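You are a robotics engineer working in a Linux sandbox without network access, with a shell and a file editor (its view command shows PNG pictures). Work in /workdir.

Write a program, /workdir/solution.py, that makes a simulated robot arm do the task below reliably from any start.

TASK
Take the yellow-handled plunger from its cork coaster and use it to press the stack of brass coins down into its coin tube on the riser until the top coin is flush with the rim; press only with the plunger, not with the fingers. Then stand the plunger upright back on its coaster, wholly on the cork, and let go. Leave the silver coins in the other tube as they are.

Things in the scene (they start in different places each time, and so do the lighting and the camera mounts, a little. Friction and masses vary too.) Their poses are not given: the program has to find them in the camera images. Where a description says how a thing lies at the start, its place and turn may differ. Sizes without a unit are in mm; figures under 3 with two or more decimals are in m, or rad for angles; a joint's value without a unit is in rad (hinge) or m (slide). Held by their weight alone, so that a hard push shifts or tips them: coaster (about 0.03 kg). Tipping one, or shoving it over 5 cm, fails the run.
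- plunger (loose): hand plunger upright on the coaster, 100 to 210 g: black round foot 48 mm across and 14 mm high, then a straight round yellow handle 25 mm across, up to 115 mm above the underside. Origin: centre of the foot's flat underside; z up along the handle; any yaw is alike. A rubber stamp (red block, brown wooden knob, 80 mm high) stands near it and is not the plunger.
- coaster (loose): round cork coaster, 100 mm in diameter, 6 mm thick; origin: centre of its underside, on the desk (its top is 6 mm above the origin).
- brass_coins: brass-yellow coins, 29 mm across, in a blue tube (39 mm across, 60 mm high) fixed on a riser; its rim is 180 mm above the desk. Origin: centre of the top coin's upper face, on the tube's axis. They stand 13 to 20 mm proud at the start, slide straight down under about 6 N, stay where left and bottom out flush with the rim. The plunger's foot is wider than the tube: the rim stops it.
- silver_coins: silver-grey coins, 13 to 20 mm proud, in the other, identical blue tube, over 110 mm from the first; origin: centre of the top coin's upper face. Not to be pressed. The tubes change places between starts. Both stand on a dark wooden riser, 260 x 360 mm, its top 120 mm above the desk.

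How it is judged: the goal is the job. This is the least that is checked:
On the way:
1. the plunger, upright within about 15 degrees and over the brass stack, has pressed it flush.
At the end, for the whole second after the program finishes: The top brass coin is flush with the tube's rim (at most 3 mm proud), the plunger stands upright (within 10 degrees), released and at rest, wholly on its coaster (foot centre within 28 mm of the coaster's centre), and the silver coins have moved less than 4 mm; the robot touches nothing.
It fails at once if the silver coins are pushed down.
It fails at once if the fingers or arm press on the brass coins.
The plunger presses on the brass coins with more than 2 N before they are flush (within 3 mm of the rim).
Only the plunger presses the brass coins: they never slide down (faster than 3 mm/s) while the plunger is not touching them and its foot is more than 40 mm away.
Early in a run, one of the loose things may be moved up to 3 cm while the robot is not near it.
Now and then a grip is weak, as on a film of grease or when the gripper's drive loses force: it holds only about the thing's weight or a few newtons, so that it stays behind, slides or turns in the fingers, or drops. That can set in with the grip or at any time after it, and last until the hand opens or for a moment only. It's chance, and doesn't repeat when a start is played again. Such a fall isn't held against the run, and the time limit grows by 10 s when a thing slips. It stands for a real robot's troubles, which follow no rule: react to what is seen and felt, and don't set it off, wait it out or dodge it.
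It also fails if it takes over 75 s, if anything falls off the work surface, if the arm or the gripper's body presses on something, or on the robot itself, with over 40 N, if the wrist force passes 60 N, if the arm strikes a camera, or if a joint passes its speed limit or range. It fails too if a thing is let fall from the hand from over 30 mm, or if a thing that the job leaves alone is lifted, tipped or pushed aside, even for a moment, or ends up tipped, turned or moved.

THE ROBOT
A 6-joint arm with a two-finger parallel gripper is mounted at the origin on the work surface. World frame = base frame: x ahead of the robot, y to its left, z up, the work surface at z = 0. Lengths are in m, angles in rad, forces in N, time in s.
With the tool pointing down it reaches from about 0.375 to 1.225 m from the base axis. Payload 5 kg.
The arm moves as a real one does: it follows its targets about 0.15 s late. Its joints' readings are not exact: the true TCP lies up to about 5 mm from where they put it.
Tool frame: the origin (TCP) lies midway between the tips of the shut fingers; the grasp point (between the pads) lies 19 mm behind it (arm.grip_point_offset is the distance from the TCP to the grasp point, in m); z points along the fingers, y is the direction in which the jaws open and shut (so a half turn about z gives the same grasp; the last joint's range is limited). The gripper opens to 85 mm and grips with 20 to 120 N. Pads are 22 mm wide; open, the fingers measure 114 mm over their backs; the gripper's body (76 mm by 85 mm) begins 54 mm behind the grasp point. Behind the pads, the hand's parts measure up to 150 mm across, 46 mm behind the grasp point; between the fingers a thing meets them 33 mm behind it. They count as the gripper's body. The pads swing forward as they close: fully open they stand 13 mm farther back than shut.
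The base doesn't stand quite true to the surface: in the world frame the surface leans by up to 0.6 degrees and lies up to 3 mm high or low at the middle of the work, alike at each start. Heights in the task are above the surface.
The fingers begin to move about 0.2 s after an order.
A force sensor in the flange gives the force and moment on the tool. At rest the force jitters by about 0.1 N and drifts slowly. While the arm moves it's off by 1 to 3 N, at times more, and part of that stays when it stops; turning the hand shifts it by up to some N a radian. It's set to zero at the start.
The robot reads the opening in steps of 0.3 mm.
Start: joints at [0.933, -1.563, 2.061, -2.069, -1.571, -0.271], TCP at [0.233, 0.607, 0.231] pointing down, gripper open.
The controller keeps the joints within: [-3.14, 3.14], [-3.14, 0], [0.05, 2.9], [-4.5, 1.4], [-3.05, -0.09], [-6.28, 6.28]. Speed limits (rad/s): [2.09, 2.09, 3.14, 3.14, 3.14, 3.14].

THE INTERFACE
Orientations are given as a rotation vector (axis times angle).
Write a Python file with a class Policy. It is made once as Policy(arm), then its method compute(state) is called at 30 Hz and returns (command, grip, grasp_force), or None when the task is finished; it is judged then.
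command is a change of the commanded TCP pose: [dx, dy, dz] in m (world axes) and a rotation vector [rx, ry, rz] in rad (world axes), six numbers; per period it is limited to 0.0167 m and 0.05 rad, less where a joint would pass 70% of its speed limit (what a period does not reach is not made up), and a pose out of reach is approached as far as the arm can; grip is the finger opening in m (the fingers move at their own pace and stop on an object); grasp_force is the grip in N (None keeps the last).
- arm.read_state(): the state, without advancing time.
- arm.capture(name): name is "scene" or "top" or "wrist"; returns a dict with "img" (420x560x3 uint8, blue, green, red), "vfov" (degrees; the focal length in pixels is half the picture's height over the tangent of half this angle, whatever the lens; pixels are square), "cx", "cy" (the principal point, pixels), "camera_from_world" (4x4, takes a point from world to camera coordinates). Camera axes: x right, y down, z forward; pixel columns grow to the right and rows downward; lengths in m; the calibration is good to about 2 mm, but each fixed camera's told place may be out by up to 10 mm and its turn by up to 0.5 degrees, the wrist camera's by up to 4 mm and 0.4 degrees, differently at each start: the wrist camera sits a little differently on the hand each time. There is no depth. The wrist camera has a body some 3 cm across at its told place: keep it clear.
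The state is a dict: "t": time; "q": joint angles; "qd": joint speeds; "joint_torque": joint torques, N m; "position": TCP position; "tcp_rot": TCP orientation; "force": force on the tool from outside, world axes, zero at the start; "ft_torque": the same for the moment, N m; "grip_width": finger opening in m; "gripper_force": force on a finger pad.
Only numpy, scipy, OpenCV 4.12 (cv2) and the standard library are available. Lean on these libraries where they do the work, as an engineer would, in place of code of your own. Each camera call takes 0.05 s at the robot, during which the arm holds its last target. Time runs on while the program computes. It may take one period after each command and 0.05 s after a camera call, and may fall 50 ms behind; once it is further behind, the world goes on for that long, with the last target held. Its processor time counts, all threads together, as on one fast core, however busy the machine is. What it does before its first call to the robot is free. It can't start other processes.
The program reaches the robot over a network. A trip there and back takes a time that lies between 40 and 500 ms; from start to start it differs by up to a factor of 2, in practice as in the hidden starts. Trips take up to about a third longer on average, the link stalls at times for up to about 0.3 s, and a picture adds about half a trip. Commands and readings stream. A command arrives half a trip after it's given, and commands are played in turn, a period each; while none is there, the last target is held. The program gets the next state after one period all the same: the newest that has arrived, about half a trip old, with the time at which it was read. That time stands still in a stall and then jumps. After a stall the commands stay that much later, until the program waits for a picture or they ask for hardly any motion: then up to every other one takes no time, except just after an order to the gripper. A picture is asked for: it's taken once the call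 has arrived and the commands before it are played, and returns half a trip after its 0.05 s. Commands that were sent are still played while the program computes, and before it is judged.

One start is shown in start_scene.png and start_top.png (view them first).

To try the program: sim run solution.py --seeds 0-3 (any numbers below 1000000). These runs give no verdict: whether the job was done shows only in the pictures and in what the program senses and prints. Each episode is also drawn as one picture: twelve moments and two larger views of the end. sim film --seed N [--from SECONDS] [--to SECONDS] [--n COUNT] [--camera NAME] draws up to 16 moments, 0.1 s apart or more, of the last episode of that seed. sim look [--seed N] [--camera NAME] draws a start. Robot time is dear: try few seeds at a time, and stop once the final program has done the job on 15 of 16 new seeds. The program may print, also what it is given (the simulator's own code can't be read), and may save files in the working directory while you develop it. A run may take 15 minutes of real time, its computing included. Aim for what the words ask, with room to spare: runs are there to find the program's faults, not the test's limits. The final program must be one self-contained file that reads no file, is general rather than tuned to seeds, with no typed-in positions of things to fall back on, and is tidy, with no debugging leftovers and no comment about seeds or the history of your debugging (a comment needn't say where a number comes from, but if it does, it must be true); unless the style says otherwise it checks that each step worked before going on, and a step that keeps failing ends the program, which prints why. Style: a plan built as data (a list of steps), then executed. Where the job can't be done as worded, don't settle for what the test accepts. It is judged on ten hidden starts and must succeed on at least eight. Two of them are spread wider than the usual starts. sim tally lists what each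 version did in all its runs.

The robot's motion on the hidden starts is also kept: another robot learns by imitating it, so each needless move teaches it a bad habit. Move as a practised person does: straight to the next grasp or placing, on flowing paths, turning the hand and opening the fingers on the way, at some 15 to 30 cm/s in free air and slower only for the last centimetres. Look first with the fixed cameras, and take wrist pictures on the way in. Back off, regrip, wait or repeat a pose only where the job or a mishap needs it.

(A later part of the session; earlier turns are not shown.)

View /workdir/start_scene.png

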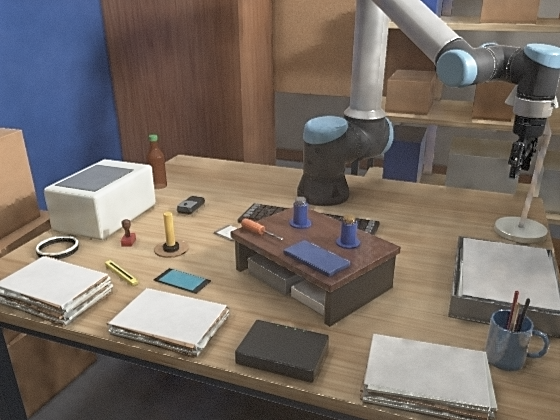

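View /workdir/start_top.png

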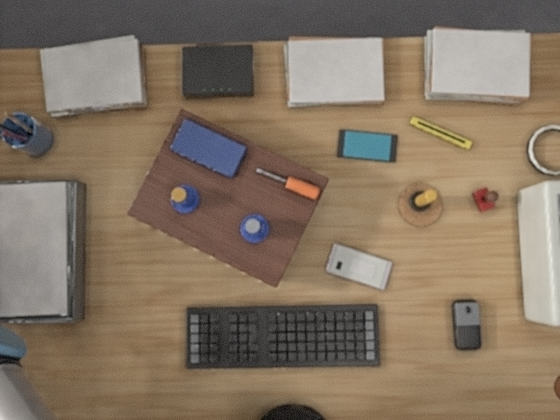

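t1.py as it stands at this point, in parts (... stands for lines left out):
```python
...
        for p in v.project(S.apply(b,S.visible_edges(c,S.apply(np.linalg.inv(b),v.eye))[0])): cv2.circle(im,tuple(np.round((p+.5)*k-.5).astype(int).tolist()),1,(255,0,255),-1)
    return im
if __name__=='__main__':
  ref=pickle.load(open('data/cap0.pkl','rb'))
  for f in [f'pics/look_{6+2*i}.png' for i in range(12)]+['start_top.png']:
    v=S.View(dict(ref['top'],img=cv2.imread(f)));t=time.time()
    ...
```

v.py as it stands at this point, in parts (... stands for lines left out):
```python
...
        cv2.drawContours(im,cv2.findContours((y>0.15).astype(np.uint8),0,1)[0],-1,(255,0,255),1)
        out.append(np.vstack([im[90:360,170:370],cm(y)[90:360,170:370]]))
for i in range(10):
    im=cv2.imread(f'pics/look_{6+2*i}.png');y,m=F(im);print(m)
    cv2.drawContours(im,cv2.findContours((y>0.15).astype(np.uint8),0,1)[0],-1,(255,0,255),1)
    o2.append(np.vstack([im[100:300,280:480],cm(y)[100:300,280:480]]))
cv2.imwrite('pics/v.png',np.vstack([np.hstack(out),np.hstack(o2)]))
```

```bash
cd /workdir; cp solution.py v1.py; python3 - <<'E'
s=open('solution.py').read()
head='''"""Press the brass coins flush with the plunger, then stand the plunger back on its coaster.

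The job is a list of steps (Policy.make_plan). Each step checks its own result and raises a Mishap
if it did not work; the plan is then built anew from what is known.

Poses are 4x4 matrices. The plunger's frame has its origin under the foot, z along the handle and,
where it is grasped, y along the jaws.
"""
from collections import Counter, namedtuple

import cv2
import numpy as np
from scipy.optimize import least_squares
from scipy.spatial.transform import Rotation

# ---- The things (m) ----
Cylinder = namedtuple("Cylinder", "radius bottom top")
RISER_HEIGHT, RIM_HEIGHT, STAMP_HEIGHT = 0.120, 0.180, 0.080
FOOT = Cylinder(0.024, 0.0, 0.014)
HANDLE = Cylinder(0.0125, FOOT.top, 0.115)
COASTER = Cylinder(0.050, 0.0, 0.006)
FLANGE = Cylinder(0.030, RISER_HEIGHT, RISER_HEIGHT + 0.004)
TUBE = Cylinder(0.0195, RISER_HEIGHT, RIM_HEIGHT)
COINS = Cylinder(0.0145, RIM_HEIGHT, RIM_HEIGHT + 0.020)
LYING_SLOPE = np.arctan2(FOOT.radius - HANDLE.radius, HANDLE.top - FOOT.top)
BRASS_WARMTH = 0.08             # brass looks warmer than this, silver does not

# ---- The robot (m, s, N, rad) ----
PERIOD = 1 / 30
SPEED, ACCELERATION, TURN_RATE = 0.28, 0.7, 0.8
CONTACT_SPEED, CREEP_SPEED = 0.04, 0.008
NEAREST_TCP, NEAREST_WRIST, WRIST_BEHIND_TCP = 0.42, 0.34, 0.29
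OPENING, GRIP_FORCE, SIDE_GRIP_FORCE = 0.055, 25.0, 50.0
PRESS_FORCE, TOUCH_FORCE, BUMP_FORCE = 13.0, 4.0, 20.0
# Spheres (x, y, z, radius) in the tool frame that stand for fingers, gripper, camera and wrist.
HAND = np.array([[0, 0.035, -0.025, 0.016], [0, -0.035, -0.025, 0.016], [0, 0.05, -0.07, 0.025],
                 [0, -0.05, -0.07, 0.025], [0, 0, -0.11, 0.045], [0.079, 0, -0.144, 0.025],
                 [0, 0, -0.17, 0.05], [0, 0, -0.23, 0.055], [0, 0, -0.29, 0.075]])

# ---- The job (m) ----
GRASP_HEIGHT = 0.093            # grasp point above the underside of the standing plunger
SIDE_GRASP = (0.009, 0, 0.080)  # grasp point on the lying plunger, raised so that the tips clear the desk
HOVER = 0.10                    # the look before and after a grasp is taken this far back from it
SAFE_HEIGHT = COINS.top + 0.045
SEARCH_HEIGHT = 0.38
MAX_SLOPE = np.radians(0.6)     # of the desk in the world frame
MAX_TRIES = 3

UP = np.array([0.0, 0.0, 1.0])
FLIP = np.diag([1.0, -1.0, -1.0])


class Mishap(Exception):
    """A step did not do what it should."""


class Bump(Mishap):
    """A move met firm resistance."""


'''
geo=s[s.index('# ====='):s.index('# Vision')]
geo=geo[:geo.rindex('# =====')]
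geo=geo.replace('''def pointing_down(yaw):
    return turn(yaw * UP) @ np.diag([1.0, -1.0, -1.0])
''','''def oriented(yaw, pitch=0.0):
    return Rotation.from_euler("ZY", [yaw, pitch]).as_matrix()


def bearing(vector):
    return np.arctan2(vector[1], vector[0])


def span(a, b):
    """Level distance between two points."""
    return np.hypot(a[0] - b[0], a[1] - b[1])


def wrapped(angle):
    return (angle + np.pi) % (2 * np.pi) - np.pi


def lying_pose(origin, axis):
    """Frame with this z axis and a level y axis; x points upward."""
    side = unit(np.cross(axis, UP))
    return pose(origin, np.column_stack([np.cross(side, axis), side, axis]))
''').replace('''def lean(body):
    """Angle between a body's z axis and the vertical."""
    return np.arccos(np.clip(body[2, 2], -1, 1))
''','''def is_upright(body):
    return body[2, 2] > 0.7


def lifted_to(matrix, z):
    return shifted(matrix, max(z - matrix[2, 3], 0.0) * UP)
''').replace("toward = np.arctan2(eye[1], eye[0])","toward = bearing(eye)").replace('''def nudged(body, change, pivot=GRASP_HEIGHT):
    """The body shifted by change[:3] and turned by change[3:] about a point of its axis (its own axes)."""
    rotation = cv2.Rodrigues(np.array([change[3], change[4], 0.0]))[0]
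    return body @ pose(change[:3] + pivot * UP - rotation @ (pivot * UP), rotation)
''','''def nudged(body, change):
    """The body shifted by change[:3] and tipped by change[3:] about the grasp point, in its own axes."""
    rotation = cv2.Rodrigues(np.array([change[3], change[4], 0.0]))[0]
    return body @ pose(change[:3] + GRASP_HEIGHT * (UP - rotation[:, 2]), rotation)
''')
bar='# '+'='*101+'\n'
vis=bar+s[s.index('# Vision'):s.index('def foot_darkness')]
vis=vis.replace('''        size = 3 if contour.size and cv2.contourArea(contour) < 2000 else 9
''','''        size = 3 if inside.sum() < 2000 else 9
''').replace('''    drop = view.sample(view.yellow, line - 2.5 * across) - view.sample(view.yellow, line + 2.5 * across)
    inner = view.sample(view.yellow, line - 2.5 * across)
    likely = np.clip(drop / 0.1''','''    inner, outer = view.sample(view.yellow, line - 2.5 * across), view.sample(view.yellow, line + 2.5 * across)
    likely = np.clip((inner - outer) / 0.1''')
rest='''def refine_plunger(view, body, spread, offsets, more_starts=()):
    """The best edge fit from starts along the line of sight, which the outline tells least well."""
    away = unit(apply(body, GRASP_HEIGHT * UP) - view.eye)
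    starts = [shifted(body, offset * away) for offset in offsets] + list(more_starts)
    return max((fit_plunger_edges(view, start, spread) for start in starts), key=lambda fit: fit[1])[0]


def foot_darkness(view, body):
    """Share of the foot, beside the handle, that looks black."""
    ring = np.column_stack([0.8 * FOOT.radius * circle(24), np.full(24, FOOT.top / 2)])
    pixels = view.project(apply(body, ring))
    handle = view.project(apply(body, rim_points(HANDLE)))
    pixels = pixels[(pixels @ DIRECTIONS.T - extent(handle)).max(axis=1) > 0.5]
    if len(pixels) == 0:
        return 0.0
    bright = view.sample(view.grey, (handle + handle.mean(axis=0)) / 2).max()
    return np.mean((view.sample(view.grey, pixels) < 0.65 * bright) & (view.sample(view.blue, pixels) < 0.2))


def standing_guesses(view, reach, level):
    """(pose, spread) of a plunger that stands at this level and would show as this yellow patch."""
    return [(pose(at_height(view.on_level(middle(reach), level + 0.075), level)),
             np.array([0.03, 0.03, 0.0005, 0.001, 0.001]))]


def lying_guesses(view, reach, level):
    """The same for a plunger that lies there, with its foot at either end of the patch."""
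    centre, height = middle(reach), level + (FOOT.radius + HANDLE.radius) / 2
    radial = reach - DIRECTIONS @ centre
    along = DIRECTIONS[radial.argmax()] * radial.max()
    ends = [view.on_level(centre + sign * along, height) for sign in (-1, 1)]
    axes = [unit(unit(b - a) - np.tan(LYING_SLOPE) * UP) for a, b in (ends, ends[::-1])]
    return [(lying_pose(np.mean(ends, axis=0) - axis * (HANDLE.bottom + HANDLE.top) / 2, axis),
             np.array([0.002, 0.02, 0.02, 0.2, 0.005])) for axis in axes]


def find_plunger(view, guessers, levels, plausible=lambda body: True):
    """Rough pose of the plunger out of the hand, or None: a handle-shaped yellow patch with a black foot."""
    candidates = []
    for reach in yellow_blobs(view):
        for guess, spread in (g for level in levels for guesser in guessers for g in guesser(view, reach, level)):
            if not plausible(guess):
                continue
            body, misfit = fit_outline(view, guess, rim_points(HANDLE), reach, spread)
            darkness = foot_darkness(view, body)
            print("   cand", np.round(body[:3, 3], 3), np.round(body[:3, 2], 2), round(misfit, 4), round(darkness, 2))
            if misfit < 0.006 and darkness > 0.4:
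                candidates.append(((misfit + 0.001) / darkness, body))
    return min(candidates, key=lambda c: c[0])[1] if candidates else None


def find_held_plunger(view, expected):
    """Pose of the plunger in the fingers, or None. It can slide between the pads and turn about their axis."""
    points = rim_points(HANDLE)
    wanted = extent(view.project(apply(expected, points)))
    blobs = yellow_blobs(view)
    if not blobs:
        return None
    spread = np.array([0.004, 0.003, 0.015, 0.003, 0.08])
    body, misfit = fit_outline(view, expected, points, min(blobs, key=lambda b: np.abs(b - wanted).sum()), spread)
    print("   held misfit", round(misfit, 4))
    return refine_plunger(view, body, spread, (0.0, 0.005), [expected]) if misfit < 0.004 else None


def find_tubes(view, level):
    """(point of its axis on the desk, warmth of its coins' colour) for each blue tube in view."""
    tubes = []
    points = rim_points(FLANGE, TUBE)
    for contour in outlines(view.blue > 0.2, 120):
        reach = extent(contour) + 0.5
        body = pose(at_height(view.on_level(middle(reach), level + RISER_HEIGHT), level))
        size = reach.mean() * view.pixel_size(apply(body, RISER_HEIGHT * UP))
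        if not 0.7 < size / FLANGE.radius < 1.6:
            continue
        blue_reach, coin_reach = (extent(view.project(apply(body, p))) for p in (points, rim_points(COINS)))
        uncovered = blue_reach - coin_reach > 3.0
        body, misfit = fit_outline(view, body, points, reach, np.array([0.03, 0.03, 0.002, 1e-4, 1e-4]), uncovered)
        if misfit < 0.003:
            face = np.column_stack([0.4 * COINS.radius * circle(12), np.full(12, (COINS.bottom + COINS.top) / 2)])
            tubes.append((at_height(body[:3, 3], level), view.sample(view.warm, view.project(apply(body, face))).mean()))
    return tubes


def find_riser(view):
    """Corners (x, y) of the riser's top, the largest patch that is redder than the desk, or None."""
    patches = outlines((view.yellow < -0.08) & (view.warm > 0.04), 2000)
    if not patches:
        return None
    border = np.array([view.on_level(p, RISER_HEIGHT)[:2] for p in max(patches, key=cv2.contourArea)[:, 0]])
    return cv2.boxPoints(cv2.minAreaRect(border.astype(np.float32)))


def find_stamp(view, near):
    """Place of the red patch nearest to a point, or None."""
    red = [view.on_level(middle(extent(c)), STAMP_HEIGHT / 3)
           for c in outlines((view.yellow < -0.2) & (view.warm > 0.25), 60)]
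    return min(red, key=lambda p: span(p, near), default=None)


'''
co=s[s.index('def find_coaster'):s.index('# Motion')]
co=co[:co.rindex('# =====')].replace('COASTER_RADIUS','COASTER.radius')
tail=bar+'# Motion\n'+bar+'''Via = namedtuple("Via", "pose radius")
TURN_LENGTH = SPEED / TURN_RATE     # a turn of 1 rad counts as a path this long


def rounded(points, radii):
    """Evenly spaced points along a polyline whose corners are rounded, and its length."""
    keep = [0] + [i for i in range(1, len(points) - 1)
                  if min(np.linalg.norm(points[i] - points[j]) for j in (i - 1, -1)) > 1e-3] + [len(points) - 1]
    curve = [points[0]]
    t = np.linspace(0, 1, 25)[:, None]
    for before, i, after in zip(keep, keep[1:], keep[2:]):
        ends = []
        for j in (before, after):
            leg = points[j] - points[i]
            most = 1.0 if j in (keep[0], keep[-1]) else 0.5
            ends.append(points[i] + leg * min(most, radii[i - 1] / np.linalg.norm(leg)))
        curve.extend((1 - t) ** 2 * ends[0] + 2 * t * (1 - t) * points[i] + t ** 2 * ends[1])
    curve = np.array(curve + [points[-1]])
    distance = np.append(0, np.cumsum(np.linalg.norm(np.diff(curve, axis=0), axis=1)))
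    even = np.linspace(0, distance[-1], max(int(distance[-1] / 0.002), 10))
    return np.column_stack([np.interp(even, distance, c) for c in curve.T]), distance[-1]


def trajectory(start, via, goal, last_joint, slow_end):
    """One tool pose per period, from rest to rest. The last `slow_end` of the way is at contact speed."""
    poses = np.array([start, *(v.pose for v in via), goal])
    angles = np.unwrap(Rotation.from_matrix(poses[:, :3, :3] @ FLIP).as_euler("ZYX"), axis=0)
    swing = angles[:, 0] - angles[0, 0]
    if abs(last_joint - swing[-1]) > 5.0:       # turn the other way round to stay in the joint's range
        angles[:, 0] -= 2 * np.pi * swing / abs(swing[-1])
    curve, length = rounded(np.hstack([poses[:, :3, 3], angles * TURN_LENGTH]), [v.radius for v in via])
    step = max(length, 1e-4) / (len(curve) - 1)
    bend = np.linalg.norm(np.gradient(np.gradient(curve, axis=0), axis=0), axis=1) / step ** 2
    to_go = np.linspace(length, 0, len(curve))
    speed = np.minimum(np.where(to_go < slow_end, CONTACT_SPEED, SPEED), np.sqrt(ACCELERATION / (bend + 1e-6)))
    speed[[0, -1]] = 0
    for order in (range(len(speed)), range(len(speed) - 1, -1, -1)):
        for i, j in zip(order, order[1:]):
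            speed[j] = min(speed[j], np.sqrt(speed[i] ** 2 + 2 * ACCELERATION * step))
    times = np.append(0, np.cumsum(2 * step / (speed[1:] + speed[:-1])))
    ticks = np.linspace(0, times[-1], int(np.ceil(times[-1] / PERIOD)) + 1)[1:]
    samples = np.column_stack([np.interp(ticks, times, c) for c in curve.T])
    rotations = Rotation.from_euler("ZYX", samples[:, 3:] / TURN_LENGTH).as_matrix() @ FLIP
    return [pose(p, r) for p, r in zip(samples[:, :3], rotations)]


def arch(start, goal, height, first_radius=0.09):
    """Corners of a way that rises to a height, crosses over clear of the robot's base, and comes down."""
    up, over = lifted_to(start, height), lifted_to(goal, height)
    via = [Via(up, first_radius)] if height - start[2, 3] > 0.025 else []
    a, b = up[:3, 3], over[:3, 3]
    share = -a[:2] @ (b - a)[:2] / max(span(a, b) ** 2, 1e-9)
    nearest = a + share * (b - a)
    radius, wanted = np.hypot(*nearest[:2]), min(NEAREST_TCP, np.hypot(*a[:2]), np.hypot(*b[:2]))
    if 0 < share < 1 and radius < wanted - 0.01:
        rotation = turn(share * turn_between(up, over)) @ up[:3, :3]
        via.append(Via(pose(at_height(nearest * wanted / radius, nearest[2]), rotation), 0.15))
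    return via + [Via(over, 0.09)]


class Robot:
    """The arm and gripper. Its motions are generators that yield one commanded tool pose per period."""

    def __init__(self, arm):
        self.arm = arm
        self.state = arm.read_state()
        self.target = self.measured()
        self.grip, self.grip_force = self.state["grip_width"], GRIP_FORCE
        self.carrying = False
        self.weak_grip = False
        self.camera_mount = np.linalg.inv(self.target) @ self.look("wrist").pose

    def measured(self):
        return pose(self.state["position"], turn(self.state["tcp_rot"]))

    def look(self, camera):
        view = View(self.arm.capture(camera))
        self.state = self.arm.read_state()
        return view

    def tool_in(self, wrist_view):
        """Where the tool was when a wrist picture was taken."""
        return wrist_view.pose @ np.linalg.inv(self.camera_mount)

    def has_handle(self):
        return 0.7 < self.state["grip_width"] / (2 * HANDLE.radius) < 1.25

    def grips_firmly(self):
        return self.has_handle() and self.state["gripper_force"] > 0.4 * self.grip_force

    def watch_grip(self):
        if self.carrying and not self.grips_firmly():
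            self.weak_grip = True
            if not self.has_handle():
                raise Mishap("the plunger slipped out of the fingers")

    def move(self, goal, via=(), slow_end=0.0):
        """Follow a rounded path; brake if the plunger is lost, give way if something resists."""
        velocity = np.zeros(3)
        for waypoint in trajectory(self.target, via, goal, self.state["q"][5], slow_end):
            ahead = self.target[:3, 3] - self.state["position"]
            if -self.state["force"] @ ahead > BUMP_FORCE * max(np.linalg.norm(ahead), 0.001):
                yield from self.give_way()
                raise Bump("the hand met firm resistance")
            try:
                self.watch_grip()
            except Mishap:
                for share in np.linspace(0.85, 0.0, 7):
                    yield shifted(self.target, share * velocity)
                raise
            velocity = waypoint[:3, 3] - self.target[:3, 3]
            yield waypoint

    def give_way(self):
        """Take the target back at once to where the resistance began."""
        way = self.state["position"] + 0.001 * unit(self.state["force"]) - self.target[:3, 3]
        count = int(np.linalg.norm(way) / 0.01) + 1
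        for _ in range(count):
            yield shifted(self.target, way / count)

    def feel_down(self, rest_force, force, lead, depth):
        """Creep down until the load passes `force`, and stay there; tells whether it did within `depth`.

        Readings come late and the arm is stiff, so the target never runs more than `lead` (plus the
        arm's give under the load) ahead of the last height read. That bounds the force at any delay.
        """
        start = self.target[2, 3]
        deadline = self.state["t"] + 25.0
        while self.target[2, 3] > start - depth and self.state["t"] < deadline:
            self.watch_grip()
            load, height = self.state["force"][2] - rest_force, self.state["position"][2]
            if load > force and height < start + 0.01:
                yield shifted(self.target, (height - self.target[2, 3]) * UP)
                return True
            floor = min(height, start) - lead - max(load, 0.0) / 20e3
            yield shifted(self.target, np.clip(floor - self.target[2, 3], -CREEP_SPEED * PERIOD, 0.0) * UP)
        return False

    def pause(self, seconds):
        for _ in range(round(seconds / PERIOD)):
            yield self.target

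    def wait_for(self, condition, seconds):
        for _ in range(round(seconds / PERIOD)):
            if condition():
                break
            yield self.target
        return condition()

    def settle(self):
        """After a large turn, wait for the arm and take its pose as the target, in case a limit held it back."""
        yield from self.wait_for(lambda: np.abs(self.measured() - self.target).max() < 0.002, 1.5)
        if np.abs(self.measured() - self.target).max() >= 0.002:
            self.target = self.measured()


'''+bar+'# The job\n'+bar+'''Step = namedtuple("Step", "name action")


class Policy:
    def __init__(self, arm):
        self.robot = Robot(arm)
        self.desk = 0.0             # height of the desk at the coaster, as arm and wrist camera measure it
        self.brass = self.silver = self.coaster = self.riser = self.stamp = None
        self.plunger = None         # its pose when last out of the hand; None while it is lost
        self.at_plunger = False     # it stands between the fingers, to be gripped afresh
        self.hold = None            # its pose in the tool frame while it is held
        self.yaw = 0.0              # of the hand during the job
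        self.carry_yaw = 0.0        # of the plunger in the hand
        self.rest_force = 0.0
        self.lost_at = None
        self.picked_before = self.pressed = self.put_back = False
        self.commands = self.execute()

    def compute(self, state):
        robot = self.robot
        robot.state = state
        target = next(self.commands, None)
        if target is None:
            return None
        change = np.concatenate([target[:3, 3] - robot.target[:3, 3], turn_between(robot.target, target)])
        robot.target = target
        return change, robot.grip, robot.grip_force

    # ---- The plan ----
    def make_plan(self):
        """The steps that follow from what is known."""
        grasp = Step("grasp the plunger", self.grasp)
        pick = [Step("reach over the plunger", self.approach), grasp]
        regrip = [Step("open the fingers", self.open_fingers), grasp]
        press = [Step("carry the plunger to the brass coins", self.carry_to_tube),
                 Step("press the coins flush", self.press)]
        put_back = [Step("carry the plunger to the coaster", self.carry_to_coaster),
                    Step("stand the plunger on the cork", self.set_down),
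                    Step("let go and withdraw", self.let_go)]
        if self.brass is None:
            return [Step("find the things", self.survey)] + pick + press + put_back
        if self.plunger is None:
            return [Step("find the fallen plunger", self.search)]
        plan = [] if self.robot.carrying else regrip if self.at_plunger else pick
        if self.pressed or not is_upright(self.plunger):    # a fallen plunger is first stood on its coaster
            return plan + put_back
        return plan + press + put_back

    def execute(self):
        failures = Counter()
        while not (self.pressed and self.put_back):
            try:
                for step in self.make_plan():
                    yield from step.action()
                    print(f"{self.robot.state['t']:5.1f} s  done: {step.name}")
            except Mishap as mishap:
                print(f"{self.robot.state['t']:5.1f} s  mishap ({step.name}): {mishap}")
                failures[step.name] += 1
                if failures[step.name] >= MAX_TRIES:
                    print(f"Giving up: could not {step.name} in {MAX_TRIES} tries: {mishap}.")
                    return
                if self.robot.carrying and not self.robot.has_handle():
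                    self.note_loss()
        print("The brass coins are flush and the plunger stands on its coaster.")

    def note_loss(self):
        """The plunger has left the hand: it either stayed where it stood or fell somewhere below."""
        self.robot.carrying = self.at_plunger = False
        self.lost_at = (self.robot.measured() @ self.hold)[:3, 3]
        if np.linalg.norm(self.lost_at - self.plunger[:3, 3]) > 0.09:
            self.plunger = None

    # ---- Poses ----
    def riser_distance(self, point):
        """Level distance from the riser, negative over it."""
        return -cv2.pointPolygonTest(self.riser, (float(point[0]), float(point[1])), True)

    def clearance(self, tool):
        """How far the hand in a pose stays from the riser, the tubes, the stamp and its inner reach."""
        gaps = [np.hypot(*apply(tool, -WRIST_BEHIND_TCP * UP)[:2]) - NEAREST_WRIST]
        posts = [(tube, TUBE.radius, COINS.top) for tube in (self.brass, self.silver)]
        if self.stamp is not None:
            posts.append((self.stamp, 0.03, STAMP_HEIGHT))
        for centre, radius in zip(apply(tool, HAND[:, :3]) - self.desk * UP, HAND[:, 3]):
            offsets = [(self.riser_distance(centre), centre[2] - RISER_HEIGHT)]
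            offsets += [(span(centre, place) - width, centre[2] - top) for place, width, top in posts]
            gaps += [np.hypot(max(beside, 0), max(above, 0)) - radius for beside, above in offsets]
        return min(gaps)

    def roomiest(self, options, tool_of):
        """The first option whose tool pose has room to spare, or else the one with the most room."""
        room = [min(self.clearance(tool_of(option)), 0.015) for option in options]
        return options[int(np.argmax(room))], max(room)

    def choose_grasp(self):
        """Tool pose for the grasp, and the plunger's pose with its y axis along the jaws."""
        tip = pose(self.robot.arm.grip_point_offset * UP)
        if is_upright(self.plunger):
            options = [(pose(self.plunger[:3, 3], oriented(self.yaw + np.radians(extra))),
                        pose(GRASP_HEIGHT * UP, FLIP)) for extra in (0, -30, 30, -60, 60, -90)]
        else:   # the hand leans toward the handle's end, so that it also leans only partly when standing it up
            options = [(self.plunger, pose(SIDE_GRASP, oriented(0.0, np.radians(slant)) @ FLIP))
                       for slant in (52, 60, 44, 68, 76)]
        (body, grip), room = self.roomiest(options, lambda option: option[0] @ option[1] @ tip)
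        if room < -0.005:
            raise Mishap("there is no room for the hand at the plunger")
        return body @ grip @ tip, body

    @staticmethod
    def backed_off(tool, distance):
        return shifted(tool, distance * unit(UP - tool[:3, 2]))

    def tool_for(self, foot, yaw=None):
        """Tool pose that holds the plunger upright with its foot at a point."""
        return pose(foot, oriented(self.carry_yaw if yaw is None else yaw)) @ np.linalg.inv(self.hold)

    def foot(self):
        return (self.robot.target @ self.hold)[:3, 3]

    # ---- Looks ----
    def sight_plunger(self, view):
        """Measure the plunger near where it is believed to be; it counts as lost if it is not there."""
        believed, upright = self.plunger, is_upright(self.plunger)
        centre = apply(believed, HANDLE.top / 2 * UP)
        body = find_plunger(view, [standing_guesses if upright else lying_guesses],
                            [believed[2, 3] - (0.0 if upright else FOOT.radius)],
                            lambda guess: span(apply(guess, HANDLE.top / 2 * UP), centre) < 0.08)
        if body is None:
            self.plunger, self.lost_at = None, centre
            raise Mishap("the plunger is not where it should be")
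        spread = [0.01, 0.01, 0.005, 0.005, 0.005] if upright else [0.01, 0.01, 0.01, 0.05, 0.03]
        body = refine_plunger(view, body, np.array(spread), (-0.008, 0.0, 0.008))
        self.plunger = pose(body[:3, 3]) if upright else lying_pose(body[:3, 3], body[:3, 2])
        print("   plunger", self.plunger[:3, 3], body[:3, 2])

    def sight_coaster(self, view):
        centre = find_coaster(view, self.coaster)
        if centre is not None:
            self.coaster = centre
        print("   coaster", self.coaster)

    def sight_hold(self, view):
        """Measure how the plunger sits in the fingers, and note if it has moved there."""
        self.robot.watch_grip()
        tool = self.robot.tool_in(view)
        plunger = find_held_plunger(view, tool @ self.hold)
        if plunger is None:
            raise Mishap("the plunger is not seen in the fingers")
        before, self.hold = self.hold, np.linalg.inv(tool) @ plunger
        print("   hold", np.round(self.hold[:3, 3] * 1e3, 1), np.round(np.degrees(self.hold[:2, 2]), 1))
        if np.linalg.norm(self.hold[:3, 3] - before[:3, 3]) > 0.005:
            self.robot.weak_grip = True

    # ---- Steps ----
    def survey(self):
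        yield from self.robot.pause(PERIOD)
        view = self.robot.look("top")
        self.riser = find_riser(view)
        if self.riser is None:
            raise Mishap("the riser is not seen")
        tubes = sorted((t for t in find_tubes(view, self.desk) if self.riser_distance(t[0]) < 0.01),
                       key=lambda tube: tube[1])
        if len(tubes) != 2 or tubes[1][1] - tubes[0][1] < BRASS_WARMTH:
            raise Mishap("one tube of brass coins and one of silver coins are not seen")
        self.plunger = find_plunger(view, [standing_guesses], [self.desk + COASTER.top],
                                    lambda guess: self.riser_distance(guess[:3, 3]) > 0)
        if self.plunger is None:
            raise Mishap("the plunger is not seen")
        (self.silver, _), (self.brass, _) = tubes
        self.stamp = find_stamp(view, self.plunger[:3, 3])
        self.yaw = bearing(self.brass - self.plunger[:3, 3])    # the wrist camera leads on the way to the tube
        print("  ", tubes, self.plunger[:3, 3], self.stamp)

    def search(self):
        """Look down from high up, around the place where the plunger was lost."""
        robot = self.robot
        robot.grip = OPENING
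        ahead = oriented(self.yaw)[:, 0]

        def supported(guess):
            centre = apply(guess, HANDLE.top / 2 * UP)
            if guess[2, 3] > self.desk + RIM_HEIGHT:
                return min(span(centre, tube) for tube in (self.brass, self.silver)) < 0.025
            if guess[2, 3] > self.desk + RISER_HEIGHT / 2:
                return self.riser_distance(centre) < 0.02
            return self.riser_distance(centre) > -0.04

        for offset in (-0.03, -0.25, 0.2):
            spot = at_height(self.lost_at + offset * ahead, SEARCH_HEIGHT)
            spot[:2] *= max(1.0, NEAREST_TCP / np.hypot(*spot[:2]))
            goal = pose(spot, oriented(self.yaw) @ FLIP)
            yield from robot.move(goal, arch(robot.target, goal, self.desk + SAFE_HEIGHT))
            yield from robot.settle()
            levels = self.desk + np.array([0.003, RISER_HEIGHT, (COINS.bottom + COINS.top) / 2])
            self.plunger = find_plunger(robot.look("wrist"), [standing_guesses, lying_guesses], levels, supported)
            if self.plunger is not None:
                return
        raise Mishap("the plunger is not seen")

    def approach(self):
        robot = self.robot
        robot.grip = OPENING
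        hover = self.backed_off(self.choose_grasp()[0], HOVER)
        near = span(robot.target[:3, 3], hover[:3, 3]) < 0.03 and is_upright(self.plunger)
        yield from robot.move(hover, [] if near else arch(robot.target, hover, self.desk + SAFE_HEIGHT + 0.005))
        if self.picked_before:
            yield from robot.settle()
        view = robot.look("wrist")
        self.sight_plunger(view)
        self.rest_force = robot.state["force"][2]
        if not self.picked_before:
            self.coaster = self.plunger[:3, 3]
            self.sight_coaster(view)

    def open_fingers(self):
        robot = self.robot
        robot.carrying, robot.grip = False, OPENING
        if not (yield from robot.wait_for(lambda: robot.state["grip_width"] > 2 * HANDLE.radius + 0.005, 2.0)):
            raise Mishap("the fingers did not open")

    def grasp(self):
        robot = self.robot
        goal, body = self.choose_grasp()
        via = [] if self.at_plunger else [Via(self.backed_off(goal, 0.07), 0.03)]
        self.at_plunger = self.put_back = False
        if is_upright(body):
            yield from robot.move(goal, via)
        else:   # feel for what it lies on, and leave the tips room to swing forward as they close
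            yield from robot.move(shifted(goal, 0.003 * UP), via, slow_end=0.02)
            yield from robot.feel_down(self.rest_force, TOUCH_FORCE + 2, lead=0.001, depth=0.009)
            yield from robot.move(shifted(robot.target, 0.005 * UP))
        robot.grip, robot.grip_force = 0.0, GRIP_FORCE if is_upright(body) else SIDE_GRIP_FORCE
        yield from robot.pause(0.6)
        view = robot.look("wrist")
        if not (yield from robot.wait_for(robot.grips_firmly, 0.3)):
            self.at_plunger = robot.has_handle()
            if self.at_plunger:
                raise Mishap("the grip is weak")
            yield from self.open_fingers()
            yield from robot.move(self.backed_off(robot.target, HOVER))
            raise Mishap("the fingers missed the handle")
        robot.carrying, self.hold = True, np.linalg.inv(robot.target) @ body
        self.sight_hold(view)
        robot.weak_grip = False
        if not self.picked_before:      # the foot still stands on the cork, which gives the heights
            self.picked_before = True
            self.desk = self.foot()[2] - COASTER.top
            self.coaster = at_height(self.coaster, self.foot()[2])
            self.sight_coaster(view)

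    def carry(self, foot, first_radius):
        """Lift the plunger, take it over the tubes and bring its foot to a point."""
        goal = self.tool_for(foot)
        height = self.desk + SAFE_HEIGHT + goal[2, 3] - foot[2]
        yield from self.robot.move(goal, arch(self.robot.target, goal, height, first_radius))

    def lift_radius(self):
        """The lift is straight until the foot is clear of the riser, and the handle would be of the fingers."""
        return 0.09 if self.foot()[2] < RISER_HEIGHT / 2 else 0.03

    def carry_to_tube(self):
        """Stop short of the tube, where the wrist camera sees both it and the foot."""
        self.carry_yaw = self.yaw
        short = self.brass - 0.06 * oriented(self.yaw)[:, 0]
        yield from self.carry(at_height(short, self.desk + SAFE_HEIGHT), self.lift_radius())
        view = self.robot.look("wrist")
        self.sight_hold(view)
        tubes = [place for place, warmth in find_tubes(view, self.desk)
                 if span(place, self.brass) < 0.045 and warmth > BRASS_WARMTH]
        if not tubes:
            raise Mishap("the brass coins are not seen")
        self.brass = tubes[0]
        self.rest_force = self.robot.state["force"][2]

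    def press(self):
        robot = self.robot
        rim = at_height(self.brass, self.desk + RIM_HEIGHT)
        doubt = 0.004 + MAX_SLOPE * span(rim, self.coaster)     # of the rim's height
        above = self.tool_for(at_height(rim, max(self.foot()[2] - 0.005, self.desk + SAFE_HEIGHT - 0.01)))
        via = [Via(lifted_to(robot.target, above[2, 3]), 0.01), Via(above, 0.02)]
        try:
            yield from robot.move(self.tool_for(rim + doubt * UP), via, slow_end=0.018)
            if not (yield from robot.feel_down(self.rest_force, PRESS_FORCE, lead=0.0015, depth=0.07)):
                raise Mishap("the plunger met no firm stop")
        except Bump:
            pass    # a stop that came early is judged by its height like any other
        self.plunger = pose(self.foot())
        print("   stop", self.foot()[2] - rim[2], doubt)
        if robot.weak_grip or not -0.003 < self.foot()[2] - rim[2] < doubt:
            self.sight_hold(robot.look("wrist"))
            self.plunger = pose(self.foot())
        proud = self.foot()[2] - rim[2]
        if abs(proud) > doubt + 0.003 or span(self.foot(), rim) > 0.012:
            raise Mishap(f"the foot stopped off the rim ({proud * 1000:+.0f} mm in height)")
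        self.pressed = True
        if robot.weak_grip:
            robot.carrying, self.at_plunger = False, True
            raise Mishap("the coins are flush, but the grip gave way and is renewed")

    def carry_to_coaster(self):
        robot = self.robot
        foot = self.coaster + 0.045 * UP
        self.carry_yaw = self.yaw
        if not is_upright(self.plunger):    # the hand will lean: let it lean where there is room
            now = bearing(robot.target[:3, 0])
            yaws = sorted(np.radians(np.arange(-120, 121, 20)), key=lambda yaw: abs(wrapped(yaw - now)))
            self.carry_yaw, _ = self.roomiest(yaws, lambda yaw: self.tool_for(self.coaster, yaw))
        yield from self.carry(foot, self.lift_radius())
        if not is_upright(self.plunger):
            yield from robot.settle()
        view = robot.look("wrist")
        self.sight_hold(view)
        self.sight_coaster(view)
        self.rest_force = robot.state["force"][2]

    def set_down(self):
        robot = self.robot
        via = [Via(self.tool_for(self.coaster + 0.025 * UP), 0.02)]
        margin = 0.002 if is_upright(self.plunger) and not robot.weak_grip else 0.006
        yield from robot.move(self.tool_for(self.coaster + margin * UP), via, slow_end=0.01)
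        if not (yield from robot.feel_down(self.rest_force, TOUCH_FORCE, lead=0.0009, depth=0.055)):
            raise Mishap("the foot did not touch the coaster")
        print("   touch", self.foot()[2] - self.coaster[2])
        self.plunger = pose(self.coaster)

    def let_go(self):
        robot = self.robot
        yield from self.open_fingers()
        yield from robot.move(self.backed_off(robot.target, HOVER))
        view = robot.look("wrist")
        self.sight_plunger(view)
        self.sight_coaster(view)
        if span(self.plunger[:3, 3], self.coaster) > 0.018:
            raise Mishap("the plunger stands off the coaster's centre")
        self.put_back = True
'''
open('solution.py','w').write(head+geo+vis+rest+co+tail)
E
for s in $(seq 30 53); do sim look --seed $s --camera top; done | tail -1
cat > t2.py <<'E'
import pickle,cv2,numpy as np,time,solution as S,glob
np.set_printoptions(precision=3,suppress=True)
ref=pickle.load(open('data/cap0.pkl','rb'))
out=[]
for f in [f'pics/look_{6+2*i}.png' for i in range(12)]+[f'pics/look_{i}.png' for i in range(30,54)]:
    v=S.View(dict(ref['top'],img=cv2.imread(f)));t=time.time()
    r=S.find_riser(v); T=S.find_tubes(v,0);p=S.find_plunger(v,[S.standing_guesses],[0.006]); st=S.find_stamp(v,p[:3,3])
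    print(f,[(np.round(a[:2],3),round(float(b),2)) for a,b in T],p[:3,3],round(float(np.linalg.norm(r[0]-r[1])),3),round(float(np.linalg.norm(r[2]-r[1])),3),'dist %.3f'%-cv2.pointPolygonTest(r,tuple(p[:2,3]),True),round(time.time()-t,3))
    im=v.image.copy();cv2.polylines(im,[v.project(np.c_[r,[.12]*4]).astype(np.int32)],True,(0,255,0))
    for q,c in [(p[:3,3],(255,0,255)),(st,(255,255,0))]+[(a+[0,0,.197],(0,0,255) if b>.08 else (255,255,255)) for a,b in T]: cv2.circle(im,v.project(q).astype(int).tolist(),10,c,1)
    out.append(cv2.resize(im[60:360],None,fx=.65,fy=.65,interpolation=cv2.INTER_AREA))
cv2.imwrite('pics/v.png',np.vstack([np.hstack(out[i:i+6]) for i in range(0,36,6)]))
E
python3 t2.py
```

View /workdir/pics/v.png

```text
picture: /workdir/pics/look_53.png
   cand [ 0.555 -0.292  0.006] [ 0. -0.  1.] 0.0038 1.0
   cand [0.58  0.163 0.006] [-0. -0.  1.] 0.0087 0.06
   cand [ 0.686 -0.279  0.006] [ 0. -0.  1.] 0.0318 0.0
pics/look_6.png [(array([0.57 , 0.156]), 0.3), (array([0.611, 0.292]), -0.02)] [ 0.555 -0.292  0.006] 0.269 0.389 dist 0.317 0.017
   cand [0.427 0.147 0.006] [-0. -0.  1.] 0.006 0.0
   cand [ 0.517 -0.299  0.006] [ 0. -0.  1.] 0.0028 1.0
   cand [ 0.704 -0.319  0.006] [ 0. -0.  1.] 0.0317 0.0
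pics/look_8.png [(array([0.381, 0.279]), -0.0), (array([0.424, 0.139]), 0.32)] [ 0.517 -0.299  0.006] 0.351 0.254 dist 0.332 0.012
   cand [0.56  0.203 0.006] [-0. -0.  1.] 0.0095 0.0
   cand [ 0.613 -0.162  0.006] [-0. -0.  1.] 0.0015 1.0
   cand [ 0.655 -0.328  0.006] [ 0. -0.  1.] 0.0319 0.0
pics/look_10.png [(array([0.529, 0.321]), -0.01), (array([0.549, 0.192]), 0.3)] [ 0.613 -0.162  0.006] 0.363 0.262 dist 0.244 0.011
   cand [0.535 0.298 0.006] [-0. -0.  1.] 0.0092 0.0
   cand [ 0.579 -0.14   0.006] [-0.  0.  1.] 0.0028 1.0
   cand [ 0.69  -0.316  0.006] [ 0. -0.  1.] 0.0315 0.0
pics/look_12.png [(array([0.527, 0.281]), 0.28), (array([0.565, 0.134]), -0.01)] [ 0.579 -0.14   0.006] 0.359 0.265 dist 0.148 0.012
   cand [ 0.497 -0.202  0.006] [-0. -0.  1.] 0.0029 1.0
   cand [0.56  0.397 0.006] [-0. -0.  1.] 0.0097 0.0
   cand [ 0.673 -0.311  0.006] [ 0. -0.  1.] 0.0324 0.0
pics/look_14.png [(array([0.548, 0.366]), 0.29), (array([0.549, 0.211]), -0.02)] [ 0.497 -0.202  0.006] 0.264 0.507 dist 0.309 0.011
   cand [0.487 0.104 0.006] [-0. -0.  1.] 0.0068 0.06
   cand [ 0.557 -0.168  0.006] [-0.  0.  1.] 0.0017 1.0
   cand [ 0.672 -0.329  0.006] [ 0. -0.  1.] 0.0321 0.0
pics/look_16.png [(array([0.483, 0.1  ]), 0.29), (array([0.532, 0.232]), -0.0)] [ 0.557 -0.168  0.006] 0.259 0.356 dist 0.131 0.012
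   cand [ 0.48  -0.206  0.006] [-0.  0.  1.] 0.0026 1.0
   cand [0.588 0.075 0.006] [-0. -0.  1.] 0.0074 0.06
   cand [ 0.673 -0.306  0.006] [ 0. -0.  1.] 0.0325 0.0
pics/look_18.png [(array([0.575, 0.07 ]), 0.3), (array([0.603, 0.216]), -0.01)] [ 0.48  -0.206  0.006] 0.779 0.437 dist 0.045 0.013
   cand [ 0.435 -0.297  0.006] [-0. -0.  1.] 0.0023 1.0
   cand [0.619 0.148 0.006] [-0. -0.  1.] 0.0093 0.0
   cand [ 0.68  -0.34   0.006] [ 0. -0.  1.] 0.0322 0.0
pics/look_20.png [(array([0.592, 0.282]), -0.01), (array([0.606, 0.14 ]), 0.3)] [ 0.435 -0.297  0.006] 0.265 0.362 dist 0.335 0.013
   cand [0.597 0.267 0.006] [-0. -0.  1.] 0.0113 0.0
   cand [ 0.602 -0.193  0.006] [-0. -0.  1.] 0.0016 1.0
   cand [ 0.69  -0.329  0.006] [ 0. -0.  1.] 0.0327 0.0
pics/look_22.png [(array([0.512, 0.116]), -0.03), (array([0.584, 0.251]), 0.29)] [ 0.602 -0.193  0.006] 0.259 0.358 dist 0.151 0.013
   cand [ 0.418 -0.191  0.006] [ 0. -0.  1.] 0.0029 1.0
   cand [0.615 0.166 0.006] [-0. -0.  1.] 0.0083 0.0
   cand [ 0.684 -0.292  0.006] [ 0. -0.  1.] 0.0326 0.0
pics/look_24.png [(array([0.59 , 0.322]), 0.0), (array([0.6  , 0.158]), 0.3)] [ 0.418 -0.191  0.006] 0.358 0.273 dist 0.260 0.012
   cand [0.502 0.241 0.006] [-0. -0.  1.] 0.0101 0.0
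   cand [ 0.499 -0.218  0.006] [-0. -0.  1.] 0.0027 1.0
   cand [ 0.718 -0.279  0.006] [ 0. -0.  1.] 0.033 0.0
pics/look_26.png [(array([0.495, 0.228]), 0.3), (array([0.553, 0.109]), -0.02)] [ 0.499 -0.218  0.006] 0.359 0.261 dist 0.194 0.012
   cand [ 0.497 -0.174  0.006] [ 0. -0.  1.] 0.0035 1.0
   cand [0.536 0.378 0.006] [-0. -0.  1.] 0.0091 0.0
   cand [ 0.702 -0.297  0.006] [ 0. -0.  1.] 0.0318 0.0
pics/look_28.png [(array([0.525, 0.355]), 0.29), (array([0.528, 0.198]), -0.01)] [ 0.497 -0.174  0.006] 0.369 0.26 dist 0.243 0.015
   cand [ 0.4   -0.317  0.006] [-0. -0.  1.] 0.0019 1.0
   cand [0.529 0.011 0.006] [-0. -0.  1.] 0.0066 0.06
   cand [ 0.696 -0.322  0.006] [ 0. -0.  1.] 0.0324 0.0
pics/look_30.png [(array([0.521, 0.011]), 0.3), (array([0.538, 0.179]), 0.0)] [ 0.4   -0.317  0.006] 0.363 0.264 dist 0.225 0.012
   cand [ 0.607 -0.279  0.006] [ 0. -0.  1.] 0.0033 0.94
   cand [ 0.672 -0.293  0.006] [ 0. -0.  1.] 0.0314 0.0
pics/look_31.png [(array([0.471, 0.183]), 0.31), (array([0.49 , 0.305]), 0.01)] [ 0.607 -0.279  0.006] 0.258 0.363 dist 0.344 0.01
   cand [0.533 0.163 0.006] [-0. -0.  1.] 0.0075 0.06
   cand [ 0.672 -0.283  0.006] [ 0. -0.  1.] 0.0025 1.0
   cand [ 0.738 -0.306  0.006] [ 0. -0.  1.] 0.0326 0.0
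pics/look_32.png [(array([0.525, 0.153]), 0.3), (array([0.537, 0.309]), 0.01)] [ 0.672 -0.283  0.006] 0.261 0.363 dist 0.309 0.011
   cand [0.524 0.34  0.006] [-0. -0.  1.] 0.0086 0.0
   cand [ 0.57  -0.33   0.006] [ 0. -0.  1.] 0.0031 1.0
   cand [ 0.711 -0.334  0.006] [ 0. -0.  1.] 0.0334 0.0
pics/look_33.png [(array([0.514, 0.313]), 0.29), (array([0.512, 0.155]), -0.0)] [ 0.57  -0.33   0.006] 0.262 0.367 dist 0.388 0.012
   cand [ 0.5   -0.133  0.006] [ 0. -0.  1.] 0.0015 1.0
   cand [ 0.655 -0.31   0.006] [ 0. -0.  1.] 0.0315 0.0
pics/look_34.png [(array([0.564, 0.084]), -0.01), (array([0.565, 0.243]), 0.3)] [ 0.5   -0.133  0.006] 0.257 0.354 dist 0.120 0.008
   cand [ 0.563 -0.24   0.006] [-0. -0.  1.] 0.0013 1.0
   cand [0.605 0.175 0.006] [-0. -0.  1.] 0.0089 0.06
   cand [ 0.66  -0.326  0.006] [ 0. -0.  1.] 0.0331 0.0
pics/look_35.png [(array([0.544, 0.287]), -0.02), (array([0.589, 0.162]), 0.29)] [ 0.563 -0.24   0.006] 0.365 0.266 dist 0.282 0.015
   cand [ 0.517 -0.257  0.006] [-0. -0.  1.] 0.0027 1.0
   cand [0.538 0.135 0.006] [-0. -0.  1.] 0.0085 0.06
   cand [ 0.677 -0.286  0.006] [ 0. -0.  1.] 0.0327 0.0
pics/look_36.png [(array([0.524, 0.293]), -0.03), (array([0.53 , 0.132]), 0.28)] [ 0.517 -0.257  0.006] 0.269 0.369 dist 0.290 0.011
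   cand [ 0.414 -0.337  0.006] [0. 0. 1.] 0.0008 1.0
   cand [0.475 0.357 0.006] [-0. -0.  1.] 0.0129 0.0
   cand [ 0.652 -0.335  0.006] [ 0. -0.  1.] 0.0325 0.06
pics/look_37.png [(array([0.436, 0.177]), -0.01), (array([0.466, 0.335]), 0.33)] [ 0.414 -0.337  0.006] 0.397 0.485 dist 0.416 0.012
   cand [ 0.431 -0.313  0.006] [-0. -0.  1.] 0.0022 1.0
   cand [0.538 0.161 0.006] [-0. -0.  1.] 0.0086 0.06
   cand [ 0.713 -0.324  0.006] [ 0. -0.  1.] 0.0324 0.0
pics/look_38.png [(array([0.516, 0.291]), -0.01), (array([0.53 , 0.152]), 0.29)] [ 0.431 -0.313  0.006] 0.366 0.261 dist 0.346 0.016
   cand [0.479 0.125 0.006] [-0. -0.  1.] 0.006 0.06
   cand [ 0.606 -0.221  0.006] [ 0. -0.  1.] 0.0024 1.0
   cand [ 0.666 -0.306  0.006] [ 0. -0.  1.] 0.0317 0.0
pics/look_39.png [(array([0.474, 0.12 ]), 0.31), (array([0.562, 0.237]), -0.01)] [ 0.606 -0.221  0.006] 0.255 0.356 dist 0.153 0.014
   cand [ 0.445 -0.318  0.006] [ 0. -0.  1.] 0.0007 1.0
   cand [0.48  0.315 0.006] [-0. -0.  1.] 0.0099 0.0
   cand [ 0.69  -0.339  0.006] [ 0. -0.  1.] 0.0318 0.0
pics/look_40.png [(array([0.436, 0.138]), -0.0), (array([0.473, 0.294]), 0.31)] [ 0.445 -0.318  0.006] 0.255 0.354 dist 0.343 0.014
   cand [ 0.562 -0.132  0.006] [-0.  0.  1.] 0.0016 1.0
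   cand [0.611 0.336 0.006] [-0. -0.  1.] 0.0123 0.0
   cand [ 0.704 -0.329  0.006] [ 0. -0.  1.] 0.0326 0.0
pics/look_41.png [(array([0.562, 0.163]), -0.0), (array([0.595, 0.314]), 0.31)] [ 0.562 -0.132  0.006] 0.261 0.367 dist 0.191 0.012
   cand [ 0.458 -0.138  0.006] [-0.  0.  1.] 0.0031 0.89
   cand [0.611 0.352 0.006] [-0. -0.  1.] 0.0138 0.44
   cand [ 0.671 -0.279  0.006] [ 0. -0.  1.] 0.0329 0.0
pics/look_42.png [(array([0.578, 0.153]), -0.01), (array([0.598, 0.334]), 0.3)] [ 0.458 -0.138  0.006] 0.477 1.253 dist -0.015 0.018
   cand [0.503 0.205 0.006] [-0. -0.  1.] 0.0078 0.06
   cand [ 0.563 -0.181  0.006] [ 0. -0.  1.] 0.0033 1.0
   cand [ 0.701 -0.334  0.006] [ 0. -0.  1.] 0.033 0.0
pics/look_43.png [(array([0.496, 0.192]), 0.3), (array([0.52 , 0.339]), -0.02)] [ 0.563 -0.181  0.006] 0.263 0.369 dist 0.264 0.011
   cand [ 0.479 -0.207  0.006] [ 0. -0.  1.] 0.0039 1.0
   cand [0.537 0.178 0.006] [-0. -0.  1.] 0.0073 0.06
   cand [ 0.713 -0.305  0.006] [ 0. -0.  1.] 0.0319 0.0
pics/look_44.png [(array([0.518, 0.324]), -0.0), (array([0.527, 0.167]), 0.31)] [ 0.479 -0.207  0.006] 0.359 0.26 dist 0.264 0.013
   cand [ 0.53  -0.199  0.006] [-0. -0.  1.] 0.0009 1.0
   cand [ 0.706 -0.325  0.006] [ 0. -0.  1.] 0.0328 0.0
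pics/look_45.png [(array([0.521, 0.104]), 0.32), (array([0.527, 0.267]), -0.01)] [ 0.53  -0.199  0.006] 0.263 0.363 dist 0.199 0.008
   cand [ 0.57  -0.222  0.006] [-0.  0.  1.] 0.002 1.0
   cand [0.635 0.242 0.006] [-0. -0.  1.] 0.0116 0.0
   cand [ 0.72  -0.335  0.006] [ 0. -0.  1.] 0.0314 0.0
pics/look_46.png [(array([0.588, 0.092]), -0.02), (array([0.619, 0.226]), 0.31)] [ 0.57  -0.222  0.006] 0.461 1.253 dist -0.095 0.016
   cand [ 0.481 -0.203  0.006] [-0.  0.  1.] 0.0014 1.0
   cand [0.574 0.232 0.006] [-0. -0.  1.] 0.0105 0.0
   cand [ 0.736 -0.321  0.006] [ 0. -0.  1.] 0.0329 0.0
pics/look_47.png [(array([0.56 , 0.071]), -0.0), (array([0.563, 0.217]), 0.31)] [ 0.481 -0.203  0.006] 0.361 0.261 dist 0.167 0.012
   cand [0.495 0.254 0.006] [-0. -0.  1.] 0.0101 0.0
   cand [ 0.569 -0.331  0.006] [-0. -0.  1.] 0.0016 1.0
   cand [ 0.675 -0.297  0.006] [ 0. -0.  1.] 0.0333 0.0
pics/look_48.png [(array([0.465, 0.085]), -0.01), (array([0.488, 0.238]), 0.31)] [ 0.569 -0.331  0.006] 0.262 0.362 dist 0.289 0.012
   cand [ 0.435 -0.323  0.006] [ 0. -0.  1.] 0.0025 1.0
   cand [0.59  0.268 0.006] [-0. -0.  1.] 0.009 0.0
   cand [ 0.664 -0.308  0.006] [ 0. -0.  1.] 0.0328 0.0
pics/look_49.png [(array([0.575, 0.248]), 0.29), (array([0.579, 0.113]), 0.01)] [ 0.435 -0.323  0.006] 0.276 0.358 dist 0.341 0.013
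   cand [ 0.46  -0.238  0.006] [-0.  0.  1.] 0.0022 0.94
   cand [0.499 0.326 0.006] [-0. -0.  1.] 0.0122 0.0
   cand [ 0.731 -0.306  0.006] [ 0. -0.  1.] 0.0334 0.0
pics/look_50.png [(array([0.491, 0.305]), 0.3), (array([0.511, 0.145]), 0.01)] [ 0.46  -0.238  0.006] 0.367 0.264 dist 0.276 0.011
   cand [ 0.515 -0.202  0.006] [ 0. -0.  1.] 0.0017 1.0
   cand [0.551 0.146 0.006] [-0. -0.  1.] 0.0089 0.06
   cand [ 0.654 -0.321  0.006] [ 0. -0.  1.] 0.0326 0.0
pics/look_51.png [(array([ 0.537, -0.003]), -0.03), (array([0.542, 0.14 ]), 0.3)] [ 0.515 -0.202  0.006] 0.259 0.356 dist 0.099 0.01
   cand [ 0.52  -0.229  0.006] [ 0. -0.  1.] 0.0029 1.0
   cand [0.535 0.121 0.006] [-0. -0.  1.] 0.0079 0.0
   cand [ 0.686 -0.307  0.006] [ 0. -0.  1.] 0.0319 0.0
pics/look_52.png [(array([0.527, 0.117]), 0.3), (array([0.578, 0.284]), -0.02)] [ 0.52  -0.229  0.006] 0.259 0.362 dist 0.247 0.013
   cand [0.55  0.405 0.006] [-0. -0.  1.] 0.0093 0.0
   cand [ 0.555 -0.238  0.006] [-0. -0.  1.] 0.0026 1.0
   cand [ 0.715 -0.311  0.006] [ 0. -0.  1.] 0.0328 0.0
pics/look_53.png [(array([0.539, 0.375]), 0.29), (array([0.573, 0.233]), -0.0)] [ 0.555 -0.238  0.006] 0.369 0.268 dist 0.348 0.012
```

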